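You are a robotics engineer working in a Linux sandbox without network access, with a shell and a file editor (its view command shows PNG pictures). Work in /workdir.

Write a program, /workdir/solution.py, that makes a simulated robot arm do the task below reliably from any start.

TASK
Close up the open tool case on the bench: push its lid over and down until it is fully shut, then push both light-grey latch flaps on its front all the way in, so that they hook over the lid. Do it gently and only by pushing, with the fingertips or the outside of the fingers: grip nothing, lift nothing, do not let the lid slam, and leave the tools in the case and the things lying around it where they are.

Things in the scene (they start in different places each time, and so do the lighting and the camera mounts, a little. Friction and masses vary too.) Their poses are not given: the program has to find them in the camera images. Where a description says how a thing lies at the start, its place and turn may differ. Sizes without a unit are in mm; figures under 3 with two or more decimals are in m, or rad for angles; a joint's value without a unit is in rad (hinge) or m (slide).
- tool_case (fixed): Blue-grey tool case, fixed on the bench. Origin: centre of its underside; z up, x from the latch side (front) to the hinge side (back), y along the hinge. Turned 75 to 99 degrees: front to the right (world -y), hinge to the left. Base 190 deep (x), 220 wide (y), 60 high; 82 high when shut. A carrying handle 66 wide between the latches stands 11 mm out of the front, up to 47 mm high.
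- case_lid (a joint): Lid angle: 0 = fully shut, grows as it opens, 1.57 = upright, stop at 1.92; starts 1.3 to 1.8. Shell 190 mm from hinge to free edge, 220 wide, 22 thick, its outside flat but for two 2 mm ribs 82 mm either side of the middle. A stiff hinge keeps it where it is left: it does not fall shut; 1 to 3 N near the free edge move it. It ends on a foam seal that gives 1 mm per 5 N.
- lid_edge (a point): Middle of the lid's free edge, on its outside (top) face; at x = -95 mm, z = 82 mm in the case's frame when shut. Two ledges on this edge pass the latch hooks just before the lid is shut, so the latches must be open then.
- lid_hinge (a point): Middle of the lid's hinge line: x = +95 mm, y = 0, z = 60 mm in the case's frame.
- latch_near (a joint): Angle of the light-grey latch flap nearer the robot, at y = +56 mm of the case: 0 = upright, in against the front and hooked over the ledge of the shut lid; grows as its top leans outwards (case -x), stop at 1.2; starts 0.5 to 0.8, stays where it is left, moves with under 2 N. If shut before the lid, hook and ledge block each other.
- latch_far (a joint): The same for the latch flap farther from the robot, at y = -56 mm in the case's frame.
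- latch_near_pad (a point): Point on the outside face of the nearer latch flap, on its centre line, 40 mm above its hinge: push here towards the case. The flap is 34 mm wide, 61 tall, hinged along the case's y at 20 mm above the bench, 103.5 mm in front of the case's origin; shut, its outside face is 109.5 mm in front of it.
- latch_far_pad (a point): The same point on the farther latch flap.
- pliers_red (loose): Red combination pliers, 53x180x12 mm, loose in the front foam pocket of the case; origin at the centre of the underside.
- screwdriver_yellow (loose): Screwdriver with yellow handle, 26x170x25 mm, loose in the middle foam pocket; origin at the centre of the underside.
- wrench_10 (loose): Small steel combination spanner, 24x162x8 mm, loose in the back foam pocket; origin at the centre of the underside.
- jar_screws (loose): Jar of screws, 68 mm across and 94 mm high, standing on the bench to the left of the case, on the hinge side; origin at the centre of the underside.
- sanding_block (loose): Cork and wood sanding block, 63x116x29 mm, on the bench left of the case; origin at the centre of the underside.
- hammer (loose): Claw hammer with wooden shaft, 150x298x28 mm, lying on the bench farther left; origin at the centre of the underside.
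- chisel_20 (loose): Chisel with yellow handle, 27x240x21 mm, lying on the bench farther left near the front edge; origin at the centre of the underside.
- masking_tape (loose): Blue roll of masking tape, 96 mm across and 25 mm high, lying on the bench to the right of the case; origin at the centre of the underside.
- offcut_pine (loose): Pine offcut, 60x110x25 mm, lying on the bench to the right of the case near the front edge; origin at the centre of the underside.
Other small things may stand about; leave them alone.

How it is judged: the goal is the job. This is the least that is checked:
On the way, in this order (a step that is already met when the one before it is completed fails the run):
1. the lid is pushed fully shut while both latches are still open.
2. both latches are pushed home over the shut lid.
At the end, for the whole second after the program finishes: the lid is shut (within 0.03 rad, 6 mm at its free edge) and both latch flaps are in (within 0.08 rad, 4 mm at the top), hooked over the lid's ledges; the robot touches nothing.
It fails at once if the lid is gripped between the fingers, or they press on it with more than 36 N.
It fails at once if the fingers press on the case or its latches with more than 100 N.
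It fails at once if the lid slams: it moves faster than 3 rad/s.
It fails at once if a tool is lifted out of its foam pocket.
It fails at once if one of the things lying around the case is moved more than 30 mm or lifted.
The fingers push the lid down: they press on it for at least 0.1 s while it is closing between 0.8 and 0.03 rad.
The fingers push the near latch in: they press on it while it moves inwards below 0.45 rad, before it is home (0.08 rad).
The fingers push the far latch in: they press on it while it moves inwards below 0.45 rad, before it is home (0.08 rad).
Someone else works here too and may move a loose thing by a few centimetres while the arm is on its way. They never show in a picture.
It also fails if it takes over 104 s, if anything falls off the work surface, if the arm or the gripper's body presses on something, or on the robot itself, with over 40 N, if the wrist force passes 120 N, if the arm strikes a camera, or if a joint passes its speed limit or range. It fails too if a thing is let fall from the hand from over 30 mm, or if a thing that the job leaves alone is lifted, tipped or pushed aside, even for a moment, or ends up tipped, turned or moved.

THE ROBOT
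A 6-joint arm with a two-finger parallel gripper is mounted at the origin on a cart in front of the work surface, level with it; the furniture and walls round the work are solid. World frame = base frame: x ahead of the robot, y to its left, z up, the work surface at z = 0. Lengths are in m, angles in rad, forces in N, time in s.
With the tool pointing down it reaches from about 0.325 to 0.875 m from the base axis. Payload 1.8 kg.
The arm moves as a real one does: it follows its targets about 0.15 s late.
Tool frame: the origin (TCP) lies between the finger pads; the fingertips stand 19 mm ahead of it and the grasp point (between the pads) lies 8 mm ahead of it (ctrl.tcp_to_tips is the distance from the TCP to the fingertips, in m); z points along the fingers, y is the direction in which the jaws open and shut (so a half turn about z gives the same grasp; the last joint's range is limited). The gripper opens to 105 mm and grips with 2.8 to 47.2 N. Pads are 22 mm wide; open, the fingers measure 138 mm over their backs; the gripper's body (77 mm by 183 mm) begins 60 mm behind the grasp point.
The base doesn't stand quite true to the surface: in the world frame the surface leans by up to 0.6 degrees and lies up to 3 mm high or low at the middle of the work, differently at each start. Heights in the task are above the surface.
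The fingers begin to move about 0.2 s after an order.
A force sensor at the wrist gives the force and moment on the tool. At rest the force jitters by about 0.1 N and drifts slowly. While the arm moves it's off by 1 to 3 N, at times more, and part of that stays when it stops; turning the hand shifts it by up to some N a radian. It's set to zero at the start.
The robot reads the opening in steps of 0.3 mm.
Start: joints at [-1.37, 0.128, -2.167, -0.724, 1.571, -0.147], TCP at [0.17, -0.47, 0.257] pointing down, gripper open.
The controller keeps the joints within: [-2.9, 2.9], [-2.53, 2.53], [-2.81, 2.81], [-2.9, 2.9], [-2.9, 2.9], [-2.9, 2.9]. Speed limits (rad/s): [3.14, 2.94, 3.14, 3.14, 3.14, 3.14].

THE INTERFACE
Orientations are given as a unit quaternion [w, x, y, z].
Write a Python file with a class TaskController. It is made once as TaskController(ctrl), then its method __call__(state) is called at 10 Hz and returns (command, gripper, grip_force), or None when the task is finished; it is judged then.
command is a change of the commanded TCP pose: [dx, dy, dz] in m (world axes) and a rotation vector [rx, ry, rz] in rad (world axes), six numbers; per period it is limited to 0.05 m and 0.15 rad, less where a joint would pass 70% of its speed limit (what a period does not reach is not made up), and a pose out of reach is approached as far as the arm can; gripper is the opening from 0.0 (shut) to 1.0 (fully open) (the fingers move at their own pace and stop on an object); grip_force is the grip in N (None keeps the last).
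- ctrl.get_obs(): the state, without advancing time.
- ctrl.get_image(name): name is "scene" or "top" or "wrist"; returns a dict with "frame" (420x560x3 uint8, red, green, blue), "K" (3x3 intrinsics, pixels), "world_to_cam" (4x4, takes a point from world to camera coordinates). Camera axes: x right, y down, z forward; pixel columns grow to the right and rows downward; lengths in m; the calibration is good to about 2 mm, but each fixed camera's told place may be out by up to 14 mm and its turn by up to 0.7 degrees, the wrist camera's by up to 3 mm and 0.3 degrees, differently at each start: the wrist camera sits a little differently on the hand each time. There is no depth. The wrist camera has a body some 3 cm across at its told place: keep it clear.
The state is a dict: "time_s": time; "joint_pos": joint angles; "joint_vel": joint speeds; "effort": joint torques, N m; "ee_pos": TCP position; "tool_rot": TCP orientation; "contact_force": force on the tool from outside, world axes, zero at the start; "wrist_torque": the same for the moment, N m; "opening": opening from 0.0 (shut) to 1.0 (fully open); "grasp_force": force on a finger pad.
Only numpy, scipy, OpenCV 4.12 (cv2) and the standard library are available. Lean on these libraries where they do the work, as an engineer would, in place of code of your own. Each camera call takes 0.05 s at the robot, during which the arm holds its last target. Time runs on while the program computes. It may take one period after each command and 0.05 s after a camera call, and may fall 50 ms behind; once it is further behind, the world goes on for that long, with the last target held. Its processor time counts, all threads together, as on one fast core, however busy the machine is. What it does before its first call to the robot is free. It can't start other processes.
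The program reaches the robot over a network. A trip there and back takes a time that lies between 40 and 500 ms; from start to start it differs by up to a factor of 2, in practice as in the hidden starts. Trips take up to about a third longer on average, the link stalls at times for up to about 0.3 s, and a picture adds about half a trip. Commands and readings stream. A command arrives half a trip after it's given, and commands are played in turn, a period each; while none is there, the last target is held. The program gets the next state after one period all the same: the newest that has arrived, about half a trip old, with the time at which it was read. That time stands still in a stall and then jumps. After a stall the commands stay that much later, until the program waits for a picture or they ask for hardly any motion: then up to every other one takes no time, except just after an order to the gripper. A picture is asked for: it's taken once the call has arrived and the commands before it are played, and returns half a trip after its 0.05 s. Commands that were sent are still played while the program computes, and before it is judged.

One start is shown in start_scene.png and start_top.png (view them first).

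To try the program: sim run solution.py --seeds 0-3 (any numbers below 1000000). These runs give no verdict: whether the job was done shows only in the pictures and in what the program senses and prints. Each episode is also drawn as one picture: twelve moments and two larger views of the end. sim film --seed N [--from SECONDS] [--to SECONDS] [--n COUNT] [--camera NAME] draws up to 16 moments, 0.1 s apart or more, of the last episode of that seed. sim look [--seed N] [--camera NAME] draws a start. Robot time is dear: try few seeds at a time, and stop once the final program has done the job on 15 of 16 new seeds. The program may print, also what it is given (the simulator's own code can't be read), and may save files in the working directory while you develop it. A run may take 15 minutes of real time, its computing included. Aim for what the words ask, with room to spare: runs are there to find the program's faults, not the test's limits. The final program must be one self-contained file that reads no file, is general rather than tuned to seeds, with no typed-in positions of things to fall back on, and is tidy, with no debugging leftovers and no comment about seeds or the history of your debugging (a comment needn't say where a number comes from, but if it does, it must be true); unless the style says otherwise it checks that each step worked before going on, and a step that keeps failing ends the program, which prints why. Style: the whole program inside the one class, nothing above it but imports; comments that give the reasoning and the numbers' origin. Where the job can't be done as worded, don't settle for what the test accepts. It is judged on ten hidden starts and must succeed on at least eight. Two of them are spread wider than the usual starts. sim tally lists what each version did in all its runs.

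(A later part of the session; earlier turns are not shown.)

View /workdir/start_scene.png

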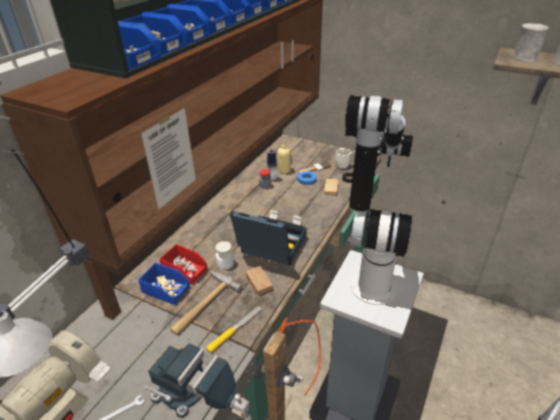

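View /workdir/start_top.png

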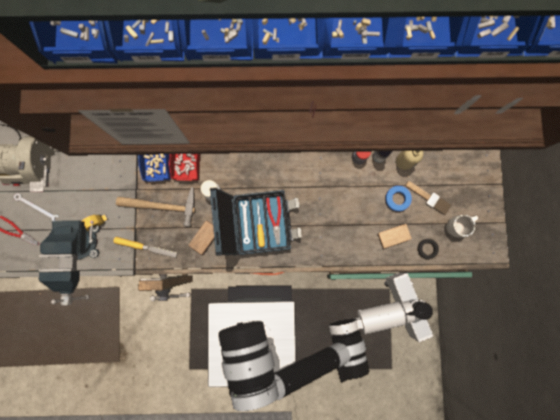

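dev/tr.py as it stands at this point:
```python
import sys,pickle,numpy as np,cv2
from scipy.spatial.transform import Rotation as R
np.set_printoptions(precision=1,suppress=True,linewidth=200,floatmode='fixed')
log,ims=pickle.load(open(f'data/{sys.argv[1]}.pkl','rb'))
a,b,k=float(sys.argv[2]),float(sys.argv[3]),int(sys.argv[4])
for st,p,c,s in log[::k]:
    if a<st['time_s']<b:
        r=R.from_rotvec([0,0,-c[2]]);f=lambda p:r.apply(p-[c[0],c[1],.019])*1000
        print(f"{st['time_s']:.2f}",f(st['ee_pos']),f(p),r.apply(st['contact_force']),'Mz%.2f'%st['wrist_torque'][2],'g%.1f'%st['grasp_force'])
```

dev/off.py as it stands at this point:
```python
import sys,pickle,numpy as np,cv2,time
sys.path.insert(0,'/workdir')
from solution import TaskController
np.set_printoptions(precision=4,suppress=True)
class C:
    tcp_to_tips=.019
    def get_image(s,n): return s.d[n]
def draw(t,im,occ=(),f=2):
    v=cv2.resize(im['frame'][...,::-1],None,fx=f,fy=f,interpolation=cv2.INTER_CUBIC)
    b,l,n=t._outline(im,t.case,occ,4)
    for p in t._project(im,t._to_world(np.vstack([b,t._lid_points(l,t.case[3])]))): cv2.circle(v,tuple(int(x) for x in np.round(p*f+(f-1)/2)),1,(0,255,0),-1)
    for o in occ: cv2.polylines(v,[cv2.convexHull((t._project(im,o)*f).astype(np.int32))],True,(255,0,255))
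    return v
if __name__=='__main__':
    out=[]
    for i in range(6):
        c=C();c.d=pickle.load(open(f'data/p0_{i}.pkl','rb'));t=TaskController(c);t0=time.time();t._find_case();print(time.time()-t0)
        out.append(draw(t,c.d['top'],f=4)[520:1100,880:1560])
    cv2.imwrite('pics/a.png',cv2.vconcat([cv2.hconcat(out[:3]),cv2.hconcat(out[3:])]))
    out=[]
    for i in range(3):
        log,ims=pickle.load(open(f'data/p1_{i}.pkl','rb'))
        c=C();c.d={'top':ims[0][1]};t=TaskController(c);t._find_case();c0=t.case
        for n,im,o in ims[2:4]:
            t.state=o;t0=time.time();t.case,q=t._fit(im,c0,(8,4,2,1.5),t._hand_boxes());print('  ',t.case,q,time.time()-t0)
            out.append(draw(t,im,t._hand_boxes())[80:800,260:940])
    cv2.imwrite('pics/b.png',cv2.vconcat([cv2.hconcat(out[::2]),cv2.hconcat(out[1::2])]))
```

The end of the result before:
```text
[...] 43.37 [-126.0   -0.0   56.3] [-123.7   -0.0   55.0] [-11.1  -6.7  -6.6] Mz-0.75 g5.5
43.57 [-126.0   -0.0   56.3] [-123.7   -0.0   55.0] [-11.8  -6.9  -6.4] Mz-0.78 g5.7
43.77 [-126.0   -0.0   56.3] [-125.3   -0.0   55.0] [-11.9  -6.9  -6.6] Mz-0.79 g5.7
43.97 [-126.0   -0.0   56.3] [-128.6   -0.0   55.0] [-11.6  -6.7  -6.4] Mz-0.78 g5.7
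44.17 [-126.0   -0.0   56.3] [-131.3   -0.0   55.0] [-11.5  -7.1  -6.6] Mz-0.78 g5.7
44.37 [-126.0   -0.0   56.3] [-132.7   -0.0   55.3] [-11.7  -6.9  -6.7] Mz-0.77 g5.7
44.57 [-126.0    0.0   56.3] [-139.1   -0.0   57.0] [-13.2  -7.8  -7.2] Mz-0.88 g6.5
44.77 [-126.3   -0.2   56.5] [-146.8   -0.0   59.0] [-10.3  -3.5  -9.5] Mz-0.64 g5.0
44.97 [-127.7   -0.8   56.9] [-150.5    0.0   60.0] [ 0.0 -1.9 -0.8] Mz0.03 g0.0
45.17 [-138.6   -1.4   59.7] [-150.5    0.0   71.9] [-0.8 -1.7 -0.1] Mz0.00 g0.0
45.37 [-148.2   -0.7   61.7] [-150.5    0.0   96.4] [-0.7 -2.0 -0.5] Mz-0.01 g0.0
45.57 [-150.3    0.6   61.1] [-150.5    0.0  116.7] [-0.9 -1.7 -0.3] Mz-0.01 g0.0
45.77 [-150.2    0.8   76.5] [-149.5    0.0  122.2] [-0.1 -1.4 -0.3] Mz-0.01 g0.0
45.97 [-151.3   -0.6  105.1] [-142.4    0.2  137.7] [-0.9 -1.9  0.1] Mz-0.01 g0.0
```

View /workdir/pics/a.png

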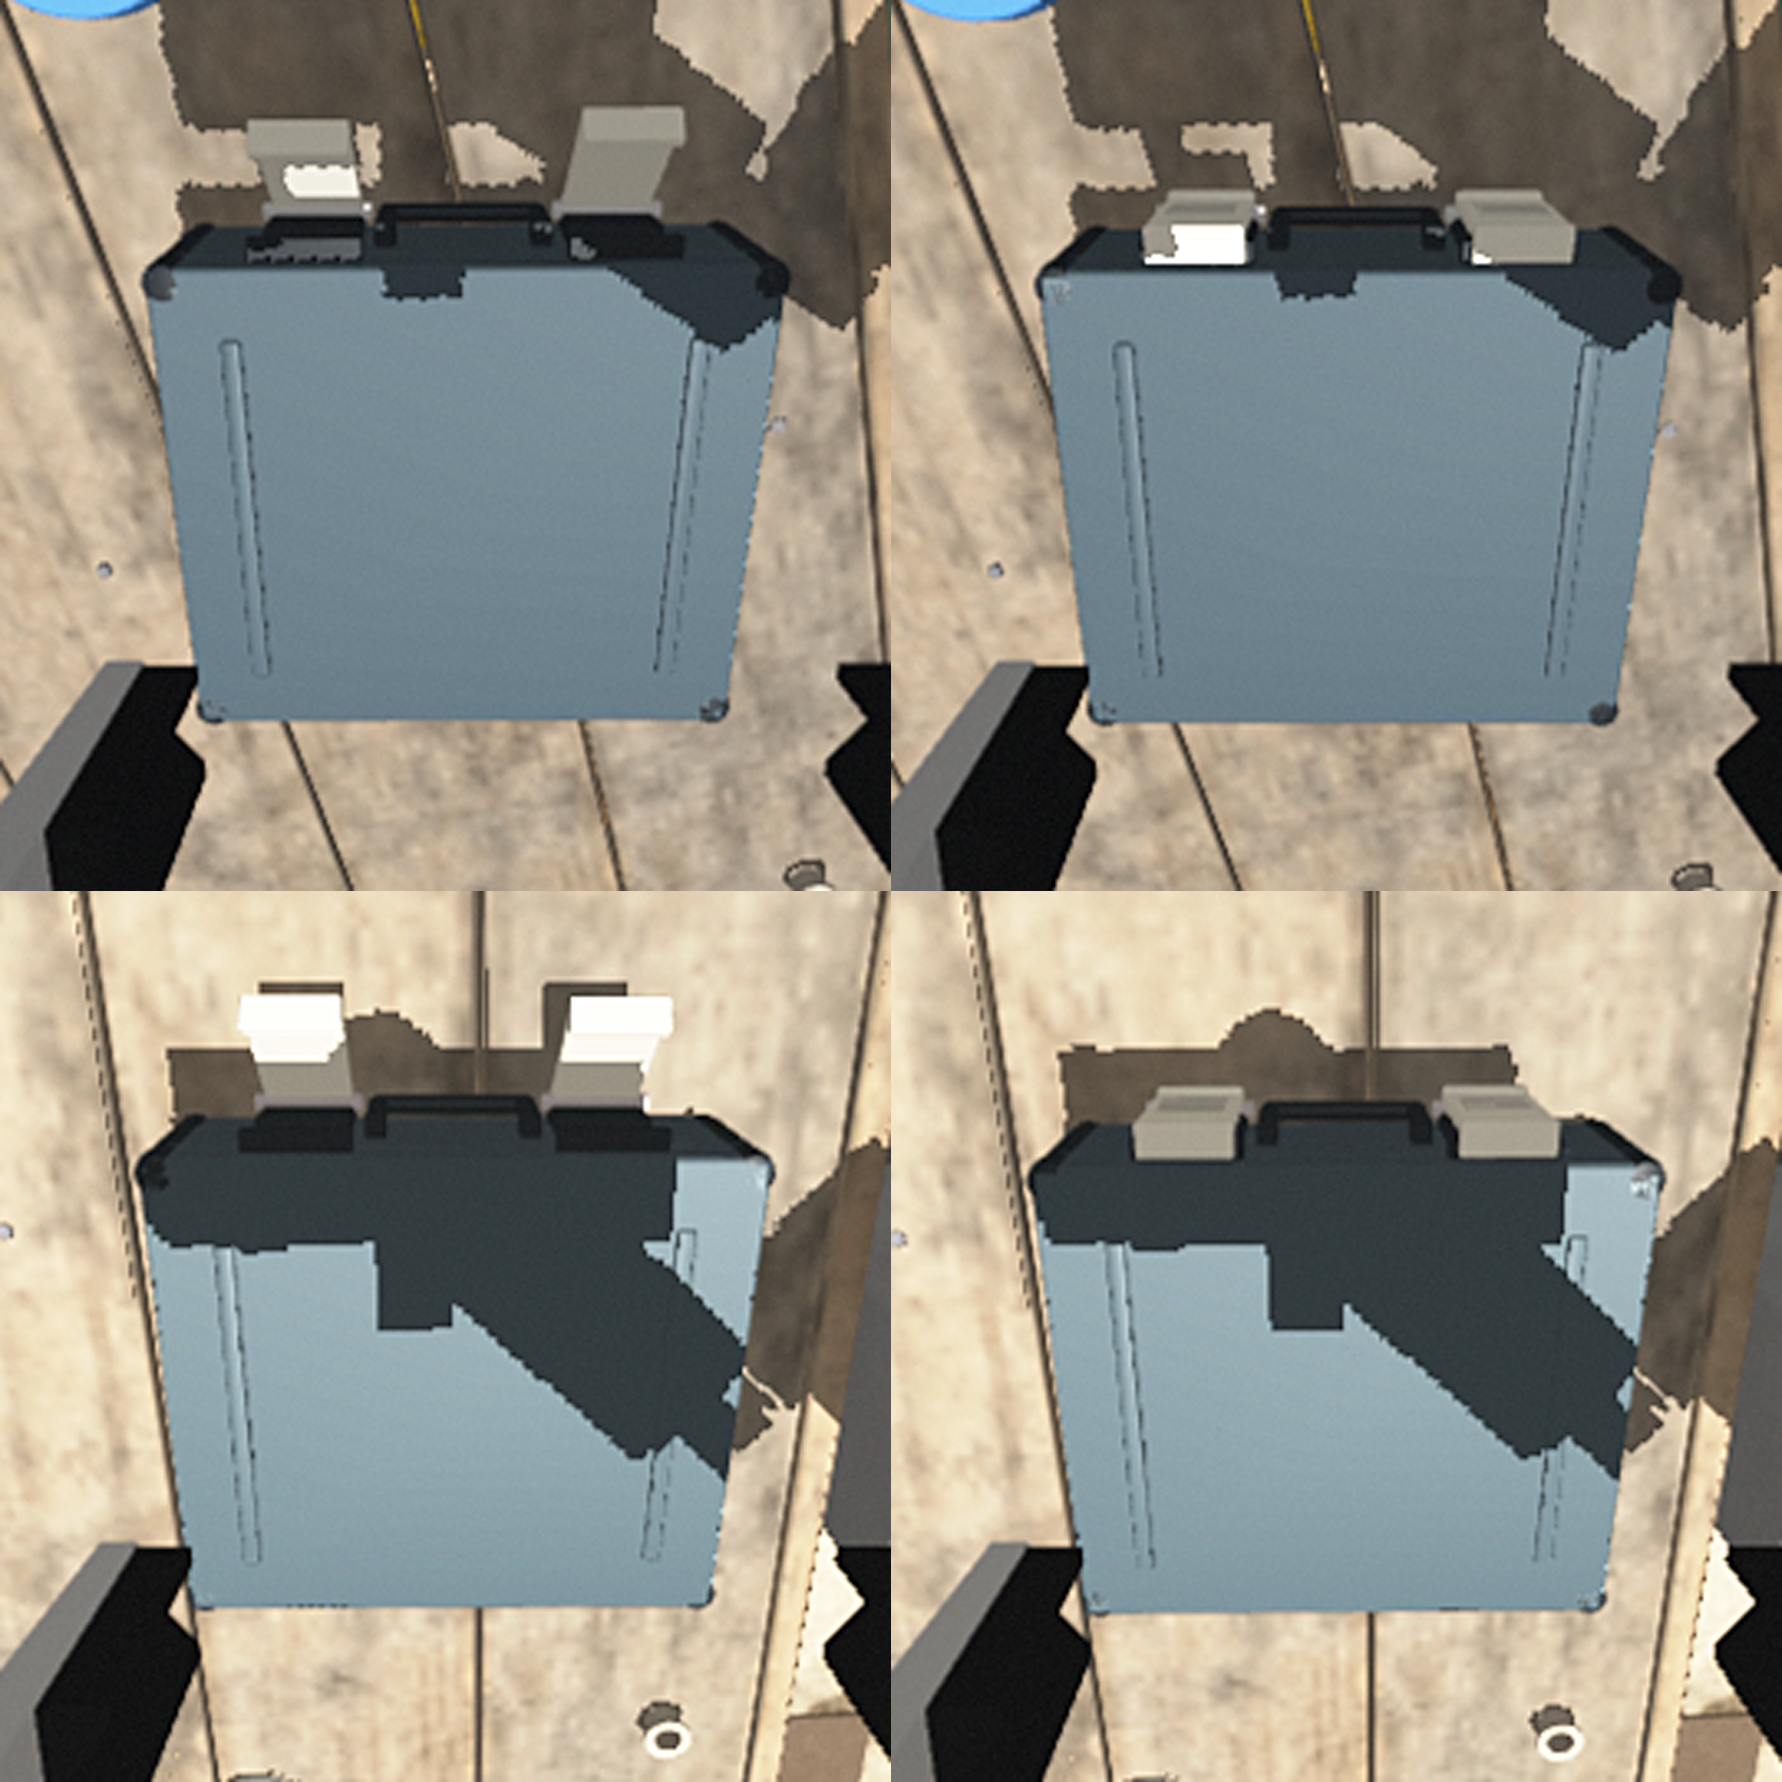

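```bash
cd /workdir; python3 - <<'E'
import pickle,cv2,numpy as np
from scipy.spatial.transform import Rotation as R
log,ims=pickle.load(open('data/a_2934.pkl','rb'))
n,im,st,c,s=ims[-1]
r=R.from_quat(st['tool_rot'],scalar_first=True)
out=[]
for y in(-.0525,.0525):
    x,z=np.meshgrid(np.arange(-.04,.04,.000125),np.arange(-.06,.035,.000125))
    P=r.apply(np.c_[x.ravel(),np.full(x.size,y),z.ravel()])+st['ee_pos']
    C=im['K']@im['world_to_cam'][:3];p=P@C[:,:3].T+C[:,3];p=(p[:,:2]/p[:,2:]).astype(np.float32)
    v=cv2.remap((255*(im['frame'][...,::-1]/255)**.45).astype(np.uint8),p[:,0].reshape(x.shape),p[:,1].reshape(x.shape),cv2.INTER_LINEAR)
    for k in range(0,800,80): cv2.line(v,(k,0),(k,800),(0,160,0));cv2.line(v,(0,k),(800,k),(0,160,0))
    out.append(v)
out.append(cv2.resize((255*(im['frame'][230:382,100:228,::-1]/255)**.45).astype(np.uint8),(640,760)))
cv2.imwrite('pics/a.png',cv2.hconcat(out))
E
python3 dev/tr.py a_2245 31 37 1
```

View /workdir/pics/a.png

```text
31.06 [-185.9   -0.1   52.5] [-183.6    0.0   42.2] [-0.7 -0.8 -0.3] Mz0.01 g0.0
31.16 [-185.8    0.0   47.8] [-181.4    0.0   42.5] [-0.7 -0.2 -0.1] Mz0.01 g0.0
31.26 [-185.6    0.2   44.4] [-178.6    0.0   42.8] [-0.2  0.1 -0.9] Mz-0.00 g0.0
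31.36 [-185.6    0.2   42.9] [-175.3    0.0   43.2] [-0.3 -0.2 -1.0] Mz0.00 g0.0
31.46 [-185.8    0.0   43.0] [-171.7    0.0   43.6] [-0.3 -0.3 -0.3] Mz-0.00 g0.0
31.56 [-185.4    0.4   42.8] [-168.0   -0.0   44.0] [-0.2 -0.1 -0.5] Mz0.01 g0.0
31.66 [-183.8    1.8   41.6] [-164.3    0.0   44.4] [-0.4 -0.1 -0.1] Mz-0.01 g0.0
31.76 [-182.1    3.3   40.4] [-160.7    0.0   44.8] [-1.4 -0.0 -0.4] Mz0.00 g0.0
31.86 [-178.7    3.5   40.0] [-157.4   -0.0   45.2] [-0.5 -0.3 -0.9] Mz-0.00 g0.0
31.96 [-174.6    2.2   41.8] [-154.6    0.0   45.5] [-0.5 -0.6 -0.8] Mz0.01 g0.0
32.06 [-170.4    1.0   43.8] [-152.4   -0.0   45.8] [-0.2 -0.0 -0.5] Mz-0.00 g0.0
32.16 [-166.3    0.3   44.9] [-151.0   -0.0   45.9] [-0.5 -0.2 -0.5] Mz0.01 g0.0
32.26 [-162.4    0.1   45.5] [-150.5   -0.0   46.0] [-0.4 -0.3 -0.7] Mz0.00 g0.0
32.36 [-159.1    0.0   45.9] [-150.1    0.0   46.2] [-0.7  0.2 -0.4] Mz0.00 g0.0
32.46 [-156.1   -0.0   46.3] [-148.9   -0.0   46.8] [-0.5  0.2 -0.4] Mz0.00 g0.0
32.56 [-154.1   -0.2   46.9] [-147.2   -0.0   47.6] [-3.4  1.2  0.6] Mz-0.06 g1.4
32.66 [-153.3   -0.1   47.6] [-145.1   -0.0   48.7] [-4.9  1.8  2.2] Mz-0.01 g2.1
32.76 [-152.8   -0.2   48.0] [-142.7   -0.0   49.9] [-5.9  2.4  3.7] Mz0.02 g2.8
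32.86 [-152.4   -0.1   48.3] [-140.3    0.0   51.1] [-6.3  1.7  4.0] Mz0.09 g2.9
32.96 [-151.8   -0.1   48.9] [-137.9    0.0   52.3] [-7.1  2.0  5.3] Mz0.27 g3.4
33.06 [-150.6   -0.1   50.0] [-135.8    0.0   53.4] [-7.6  2.4  4.7] Mz0.27 g2.5
33.16 [-148.5   -0.2   50.9] [-134.1    0.0   54.2] [-7.0  1.9  5.0] Mz0.01 g3.1
33.26 [-146.1   -0.2   51.9] [-132.9   -0.0   54.8] [-5.5  0.5  4.5] Mz-0.02 g2.5
33.36 [-143.3   -0.2   52.8] [-132.5    0.0   55.0] [-5.2  0.2  3.7] Mz-0.02 g2.0
33.46 [-140.2   -0.0   53.5] [-132.5    0.0   55.0] [-3.7 -0.1  2.3] Mz-0.02 g1.5
33.56 [-137.3   -0.1   54.2] [-132.5    0.0   55.0] [-3.4  0.2  2.4] Mz-0.01 g1.3
33.66 [-135.2   -0.1   54.9] [-132.5    0.0   55.0] [-2.0  0.6  1.3] Mz-0.00 g1.1
33.76 [-133.8   -0.0   55.4] [-132.5    0.0   55.0] [-2.3  0.8  0.7] Mz0.00 g0.9
33.86 [-133.1   -0.0   55.7] [-132.5    0.0   55.0] [-1.6  1.1  0.2] Mz0.00 g0.8
33.96 [-133.0   -0.1   55.8] [-132.5    0.0   55.0] [-1.8  1.2  0.1] Mz0.01 g0.7
34.06 [-133.0   -0.1   55.8] [-132.3   -0.0   55.0] [-1.8  1.1 -0.1] Mz0.03 g0.7
34.16 [-133.0   -0.1   55.8] [-132.1   -0.0   55.0] [-1.8  1.1 -0.1] Mz0.02 g0.7
34.26 [-132.9   -0.1   55.8] [-131.9   -0.0   55.0] [-1.8  1.1 -0.1] Mz0.01 g0.7
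34.36 [-132.9   -0.1   55.8] [-131.7   -0.0   55.0] [-1.8  1.2  0.1] Mz0.01 g0.7
34.46 [-132.9   -0.1   55.8] [-131.5   -0.0   55.0] [-1.7  1.2  0.2] Mz0.01 g0.7
34.56 [-132.9   -0.1   55.8] [-131.3   -0.0   55.0] [-1.5  1.2 -0.3] Mz0.01 g0.7
34.65 [-132.9   -0.1   55.8] [-131.1   -0.0   55.0] [-1.5  1.2 -0.2] Mz0.03 g0.7
34.76 [-132.9   -0.3   56.3] [-130.9   -0.0   55.0] [-1.0 -0.1 -1.2] Mz0.02 g0.3
34.86 [-132.7   -0.5   56.6] [-130.7   -0.0   55.0] [-1.8  0.6  0.0] Mz0.00 g0.7
34.96 [-132.1   -0.5   56.4] [-130.5   -0.0   55.0] [-2.2 -0.2  1.5] Mz-0.00 g0.9
35.06 [-131.8   -0.5   56.3] [-130.3   -0.0   55.0] [-2.2 -0.5  1.3] Mz-0.01 g0.9
35.16 [-131.5   -0.4   56.2] [-130.1   -0.0   55.0] [-2.2 -0.4  1.1] Mz-0.01 g0.9
35.26 [-131.2   -0.3   56.0] [-129.9   -0.0   55.0] [-2.2 -0.7  1.0] Mz-0.02 g0.9
35.36 [-131.0   -0.2   55.8] [-129.7   -0.0   55.0] [-2.2 -0.7  1.2] Mz-0.01 g0.9
35.46 [-130.7   -0.1   55.7] [-129.5   -0.0   55.0] [-2.1 -0.5  1.1] Mz-0.01 g0.8
35.56 [-130.5    0.0   55.6] [-129.3   -0.0   55.0] [-2.2 -0.7  1.4] Mz-0.01 g0.8
35.66 [-130.3    0.1   55.4] [-129.1   -0.0   55.0] [-2.5 -0.8  1.4] Mz-0.01 g0.8
35.76 [-130.0    0.2   55.3] [-128.9   -0.0   55.0] [-2.4 -0.8  1.4] Mz-0.01 g0.8
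35.86 [-129.8    0.2   55.3] [-128.7   -0.0   55.0] [-2.0 -0.5  0.1] Mz0.01 g0.7
35.96 [-129.7    0.1   55.4] [-128.5   -0.0   55.0] [-2.0  0.1  0.7] Mz0.00 g0.7
36.06 [-129.6    0.1   55.4] [-128.3   -0.0   55.0] [-2.1  0.3  0.9] Mz0.01 g0.7
36.16 [-129.4    0.1   55.4] [-128.1   -0.0   55.0] [-2.1  0.8  0.9] Mz0.01 g0.8
36.26 [-129.3    0.0   55.4] [-127.9   -0.0   55.0] [-2.0  1.0  0.9] Mz0.00 g0.8
36.35 [-129.1    0.0   55.4] [-127.7   -0.0   55.0] [-1.9  0.9  0.8] Mz0.00 g0.8
36.46 [-128.8   -0.0   55.7] [-127.5   -0.0   55.0] [-1.4  0.6 -1.0] Mz0.00 g0.5
36.56 [-128.5   -0.1   55.8] [-127.3   -0.0   55.0] [-1.3  0.3 -0.8] Mz0.01 g0.5
36.66 [-128.5   -0.0   55.8] [-127.1   -0.0   55.0] [-1.5  0.5 -0.2] Mz-0.01 g0.6
36.76 [-128.4   -0.1   56.0] [-126.9   -0.0   55.0] [-1.5  0.4 -0.7] Mz0.02 g0.5
36.86 [-128.3   -0.2   56.0] [-126.7   -0.0   55.0] [-1.7  0.5 -0.3] Mz0.01 g0.6
36.96 [-128.2   -0.2   56.0] [-126.5   -0.0   55.0] [-1.9  0.7  0.3] Mz0.00 g0.7
```

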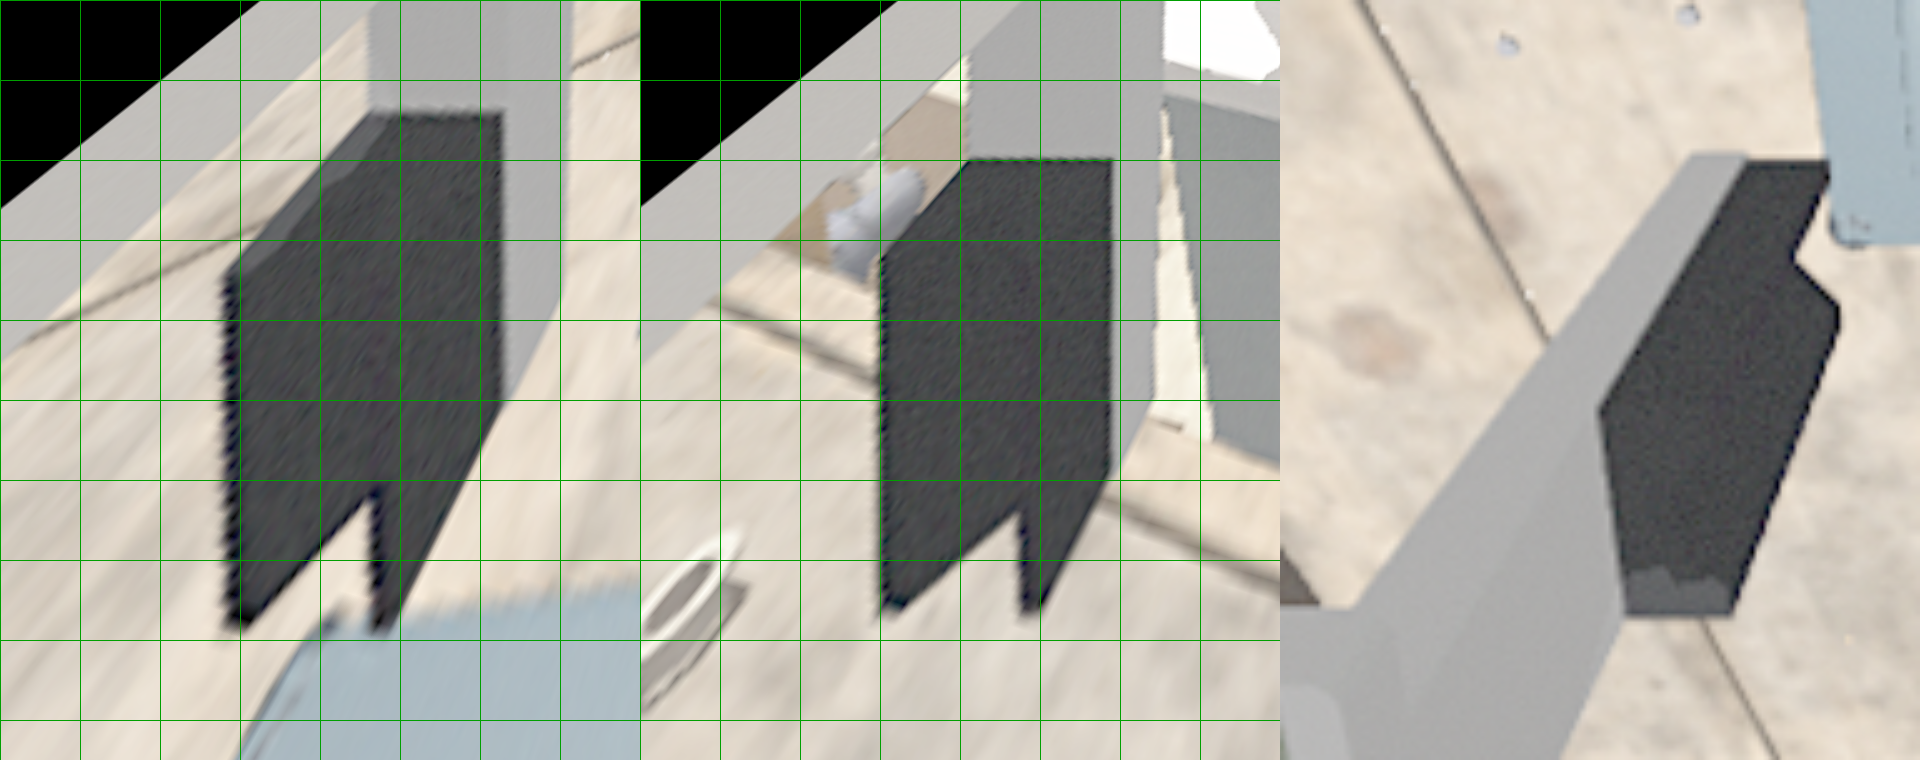

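```bash
cd /workdir; cat > dev/lp.py <<'E'
import sys,pickle,numpy as np,cv2
sys.path.insert(0,'/workdir');sys.path.insert(0,'/workdir/dev')
from off import *
np.set_printoptions(precision=3,suppress=True,linewidth=250)
rows=[]
for n,z in(('a_2934',0.0),('a_2245',-.0044)):
    log,ims=pickle.load(open(f'data/{n}.pkl','rb'))
    row=[]
    for _,im,st,c,s in ims[2:]:
        t=TaskController(C());t.state=st;t.surface=z
        t.case,q=t._fit(im,c,(8,4,2,1.5),t._hand_boxes());print(t.case,q)
        f=8;v=cv2.resize(im['frame'][...,::-1],None,fx=f,fy=f,interpolation=cv2.INTER_CUBIC)
        for y in(.056,-.056):
            B=t._box((-.1095,y-.017,.02),(-.096,y+.017,.081))
            for p in t._project(im,t._to_world(B)): cv2.circle(v,tuple(int(x) for x in p*f+3.5),3,(0,0,255),-1)
            xs=np.arange(-.088,-.116,-.002);P=t._project(im,t._to_world(np.c_[xs,xs*0+y,xs*0+.081]))
            F=np.array([t._sample(im['frame'][...,k].astype(float),P) for k in range(3)])
            print(F.sum(0).astype(int),((F[0]-F[2])/(F.sum(0)+30)*1000).astype(int))
        b,l,_=t._outline(im,t.case,[],4)
        for p in t._project(im,t._to_world(np.vstack([b,t._lid_points(l,0)]))): cv2.circle(v,tuple(int(x) for x in p*f+3.5),2,(0,255,0),-1)
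        row.append(v[100*f:155*f,180*f:400*f])
    rows+=row
cv2.imwrite('pics/a.png',cv2.vconcat(rows))
E
python3 dev/lp.py
```

View /workdir/pics/a.png

```text
[ 0.459 -0.293  1.325  0.   ] 0.7598803639411926
[439 254 166 157 154 108  80  83  80  84  87  71  71 366 400] [-66 -76 -78 -75 -75 -57 -36 -44 -42 -42 -50 -50 -40   5  21]
[413 417 422 385 211 126 280 274 267 125  89  74  47 344 410] [-67 -63 -68 -72 -85 -54 -32 -33 -36 -41 -37 -57 -67   4  14]
[ 0.459 -0.293  1.325  0.   ] 0.7516710758209229
[447 260 149 155 145 238 464 445 443 442 447 443 414 396 334] [-65 -70 -82 -91 -78   5  37  37  36  35  33  36  30  34  27]
[417 412 414 376 175 370 765 764 764 764 764 737 374 402 344] [ -65  -68  -66  -74 -101   -7    0    1    1    1    0   10   37   32   34]
[ 0.447 -0.221  1.548  0.   ] 0.761668860912323
[175 177 171 176 175 138  94  95  94  90  97  87  68 305 406] [-62 -64 -67 -67 -59 -35 -32 -26 -22 -28 -29 -34 -37  24  28]
[173 173 175 178 176 124  90 102  97  87 102  91  66 338 415] [-65 -70 -70 -62 -58 -53 -35 -31 -37 -28 -35 -29 -47  28  29]
[ 0.447 -0.221  1.548  0.   ] 0.7408890724182129
[173 176 174 176 164 143 451 479 475 477 476 481 446 444 381] [-65 -60 -62 -63 -64 -60  49  44  41  43  45  43  47  47  40]
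[174 170 175 173 167 211 460 479 475 478 481 481 444 434 355] [-68 -62 -59 -66 -67  -3  44  45  41  43  43  42  45  47  41]
```

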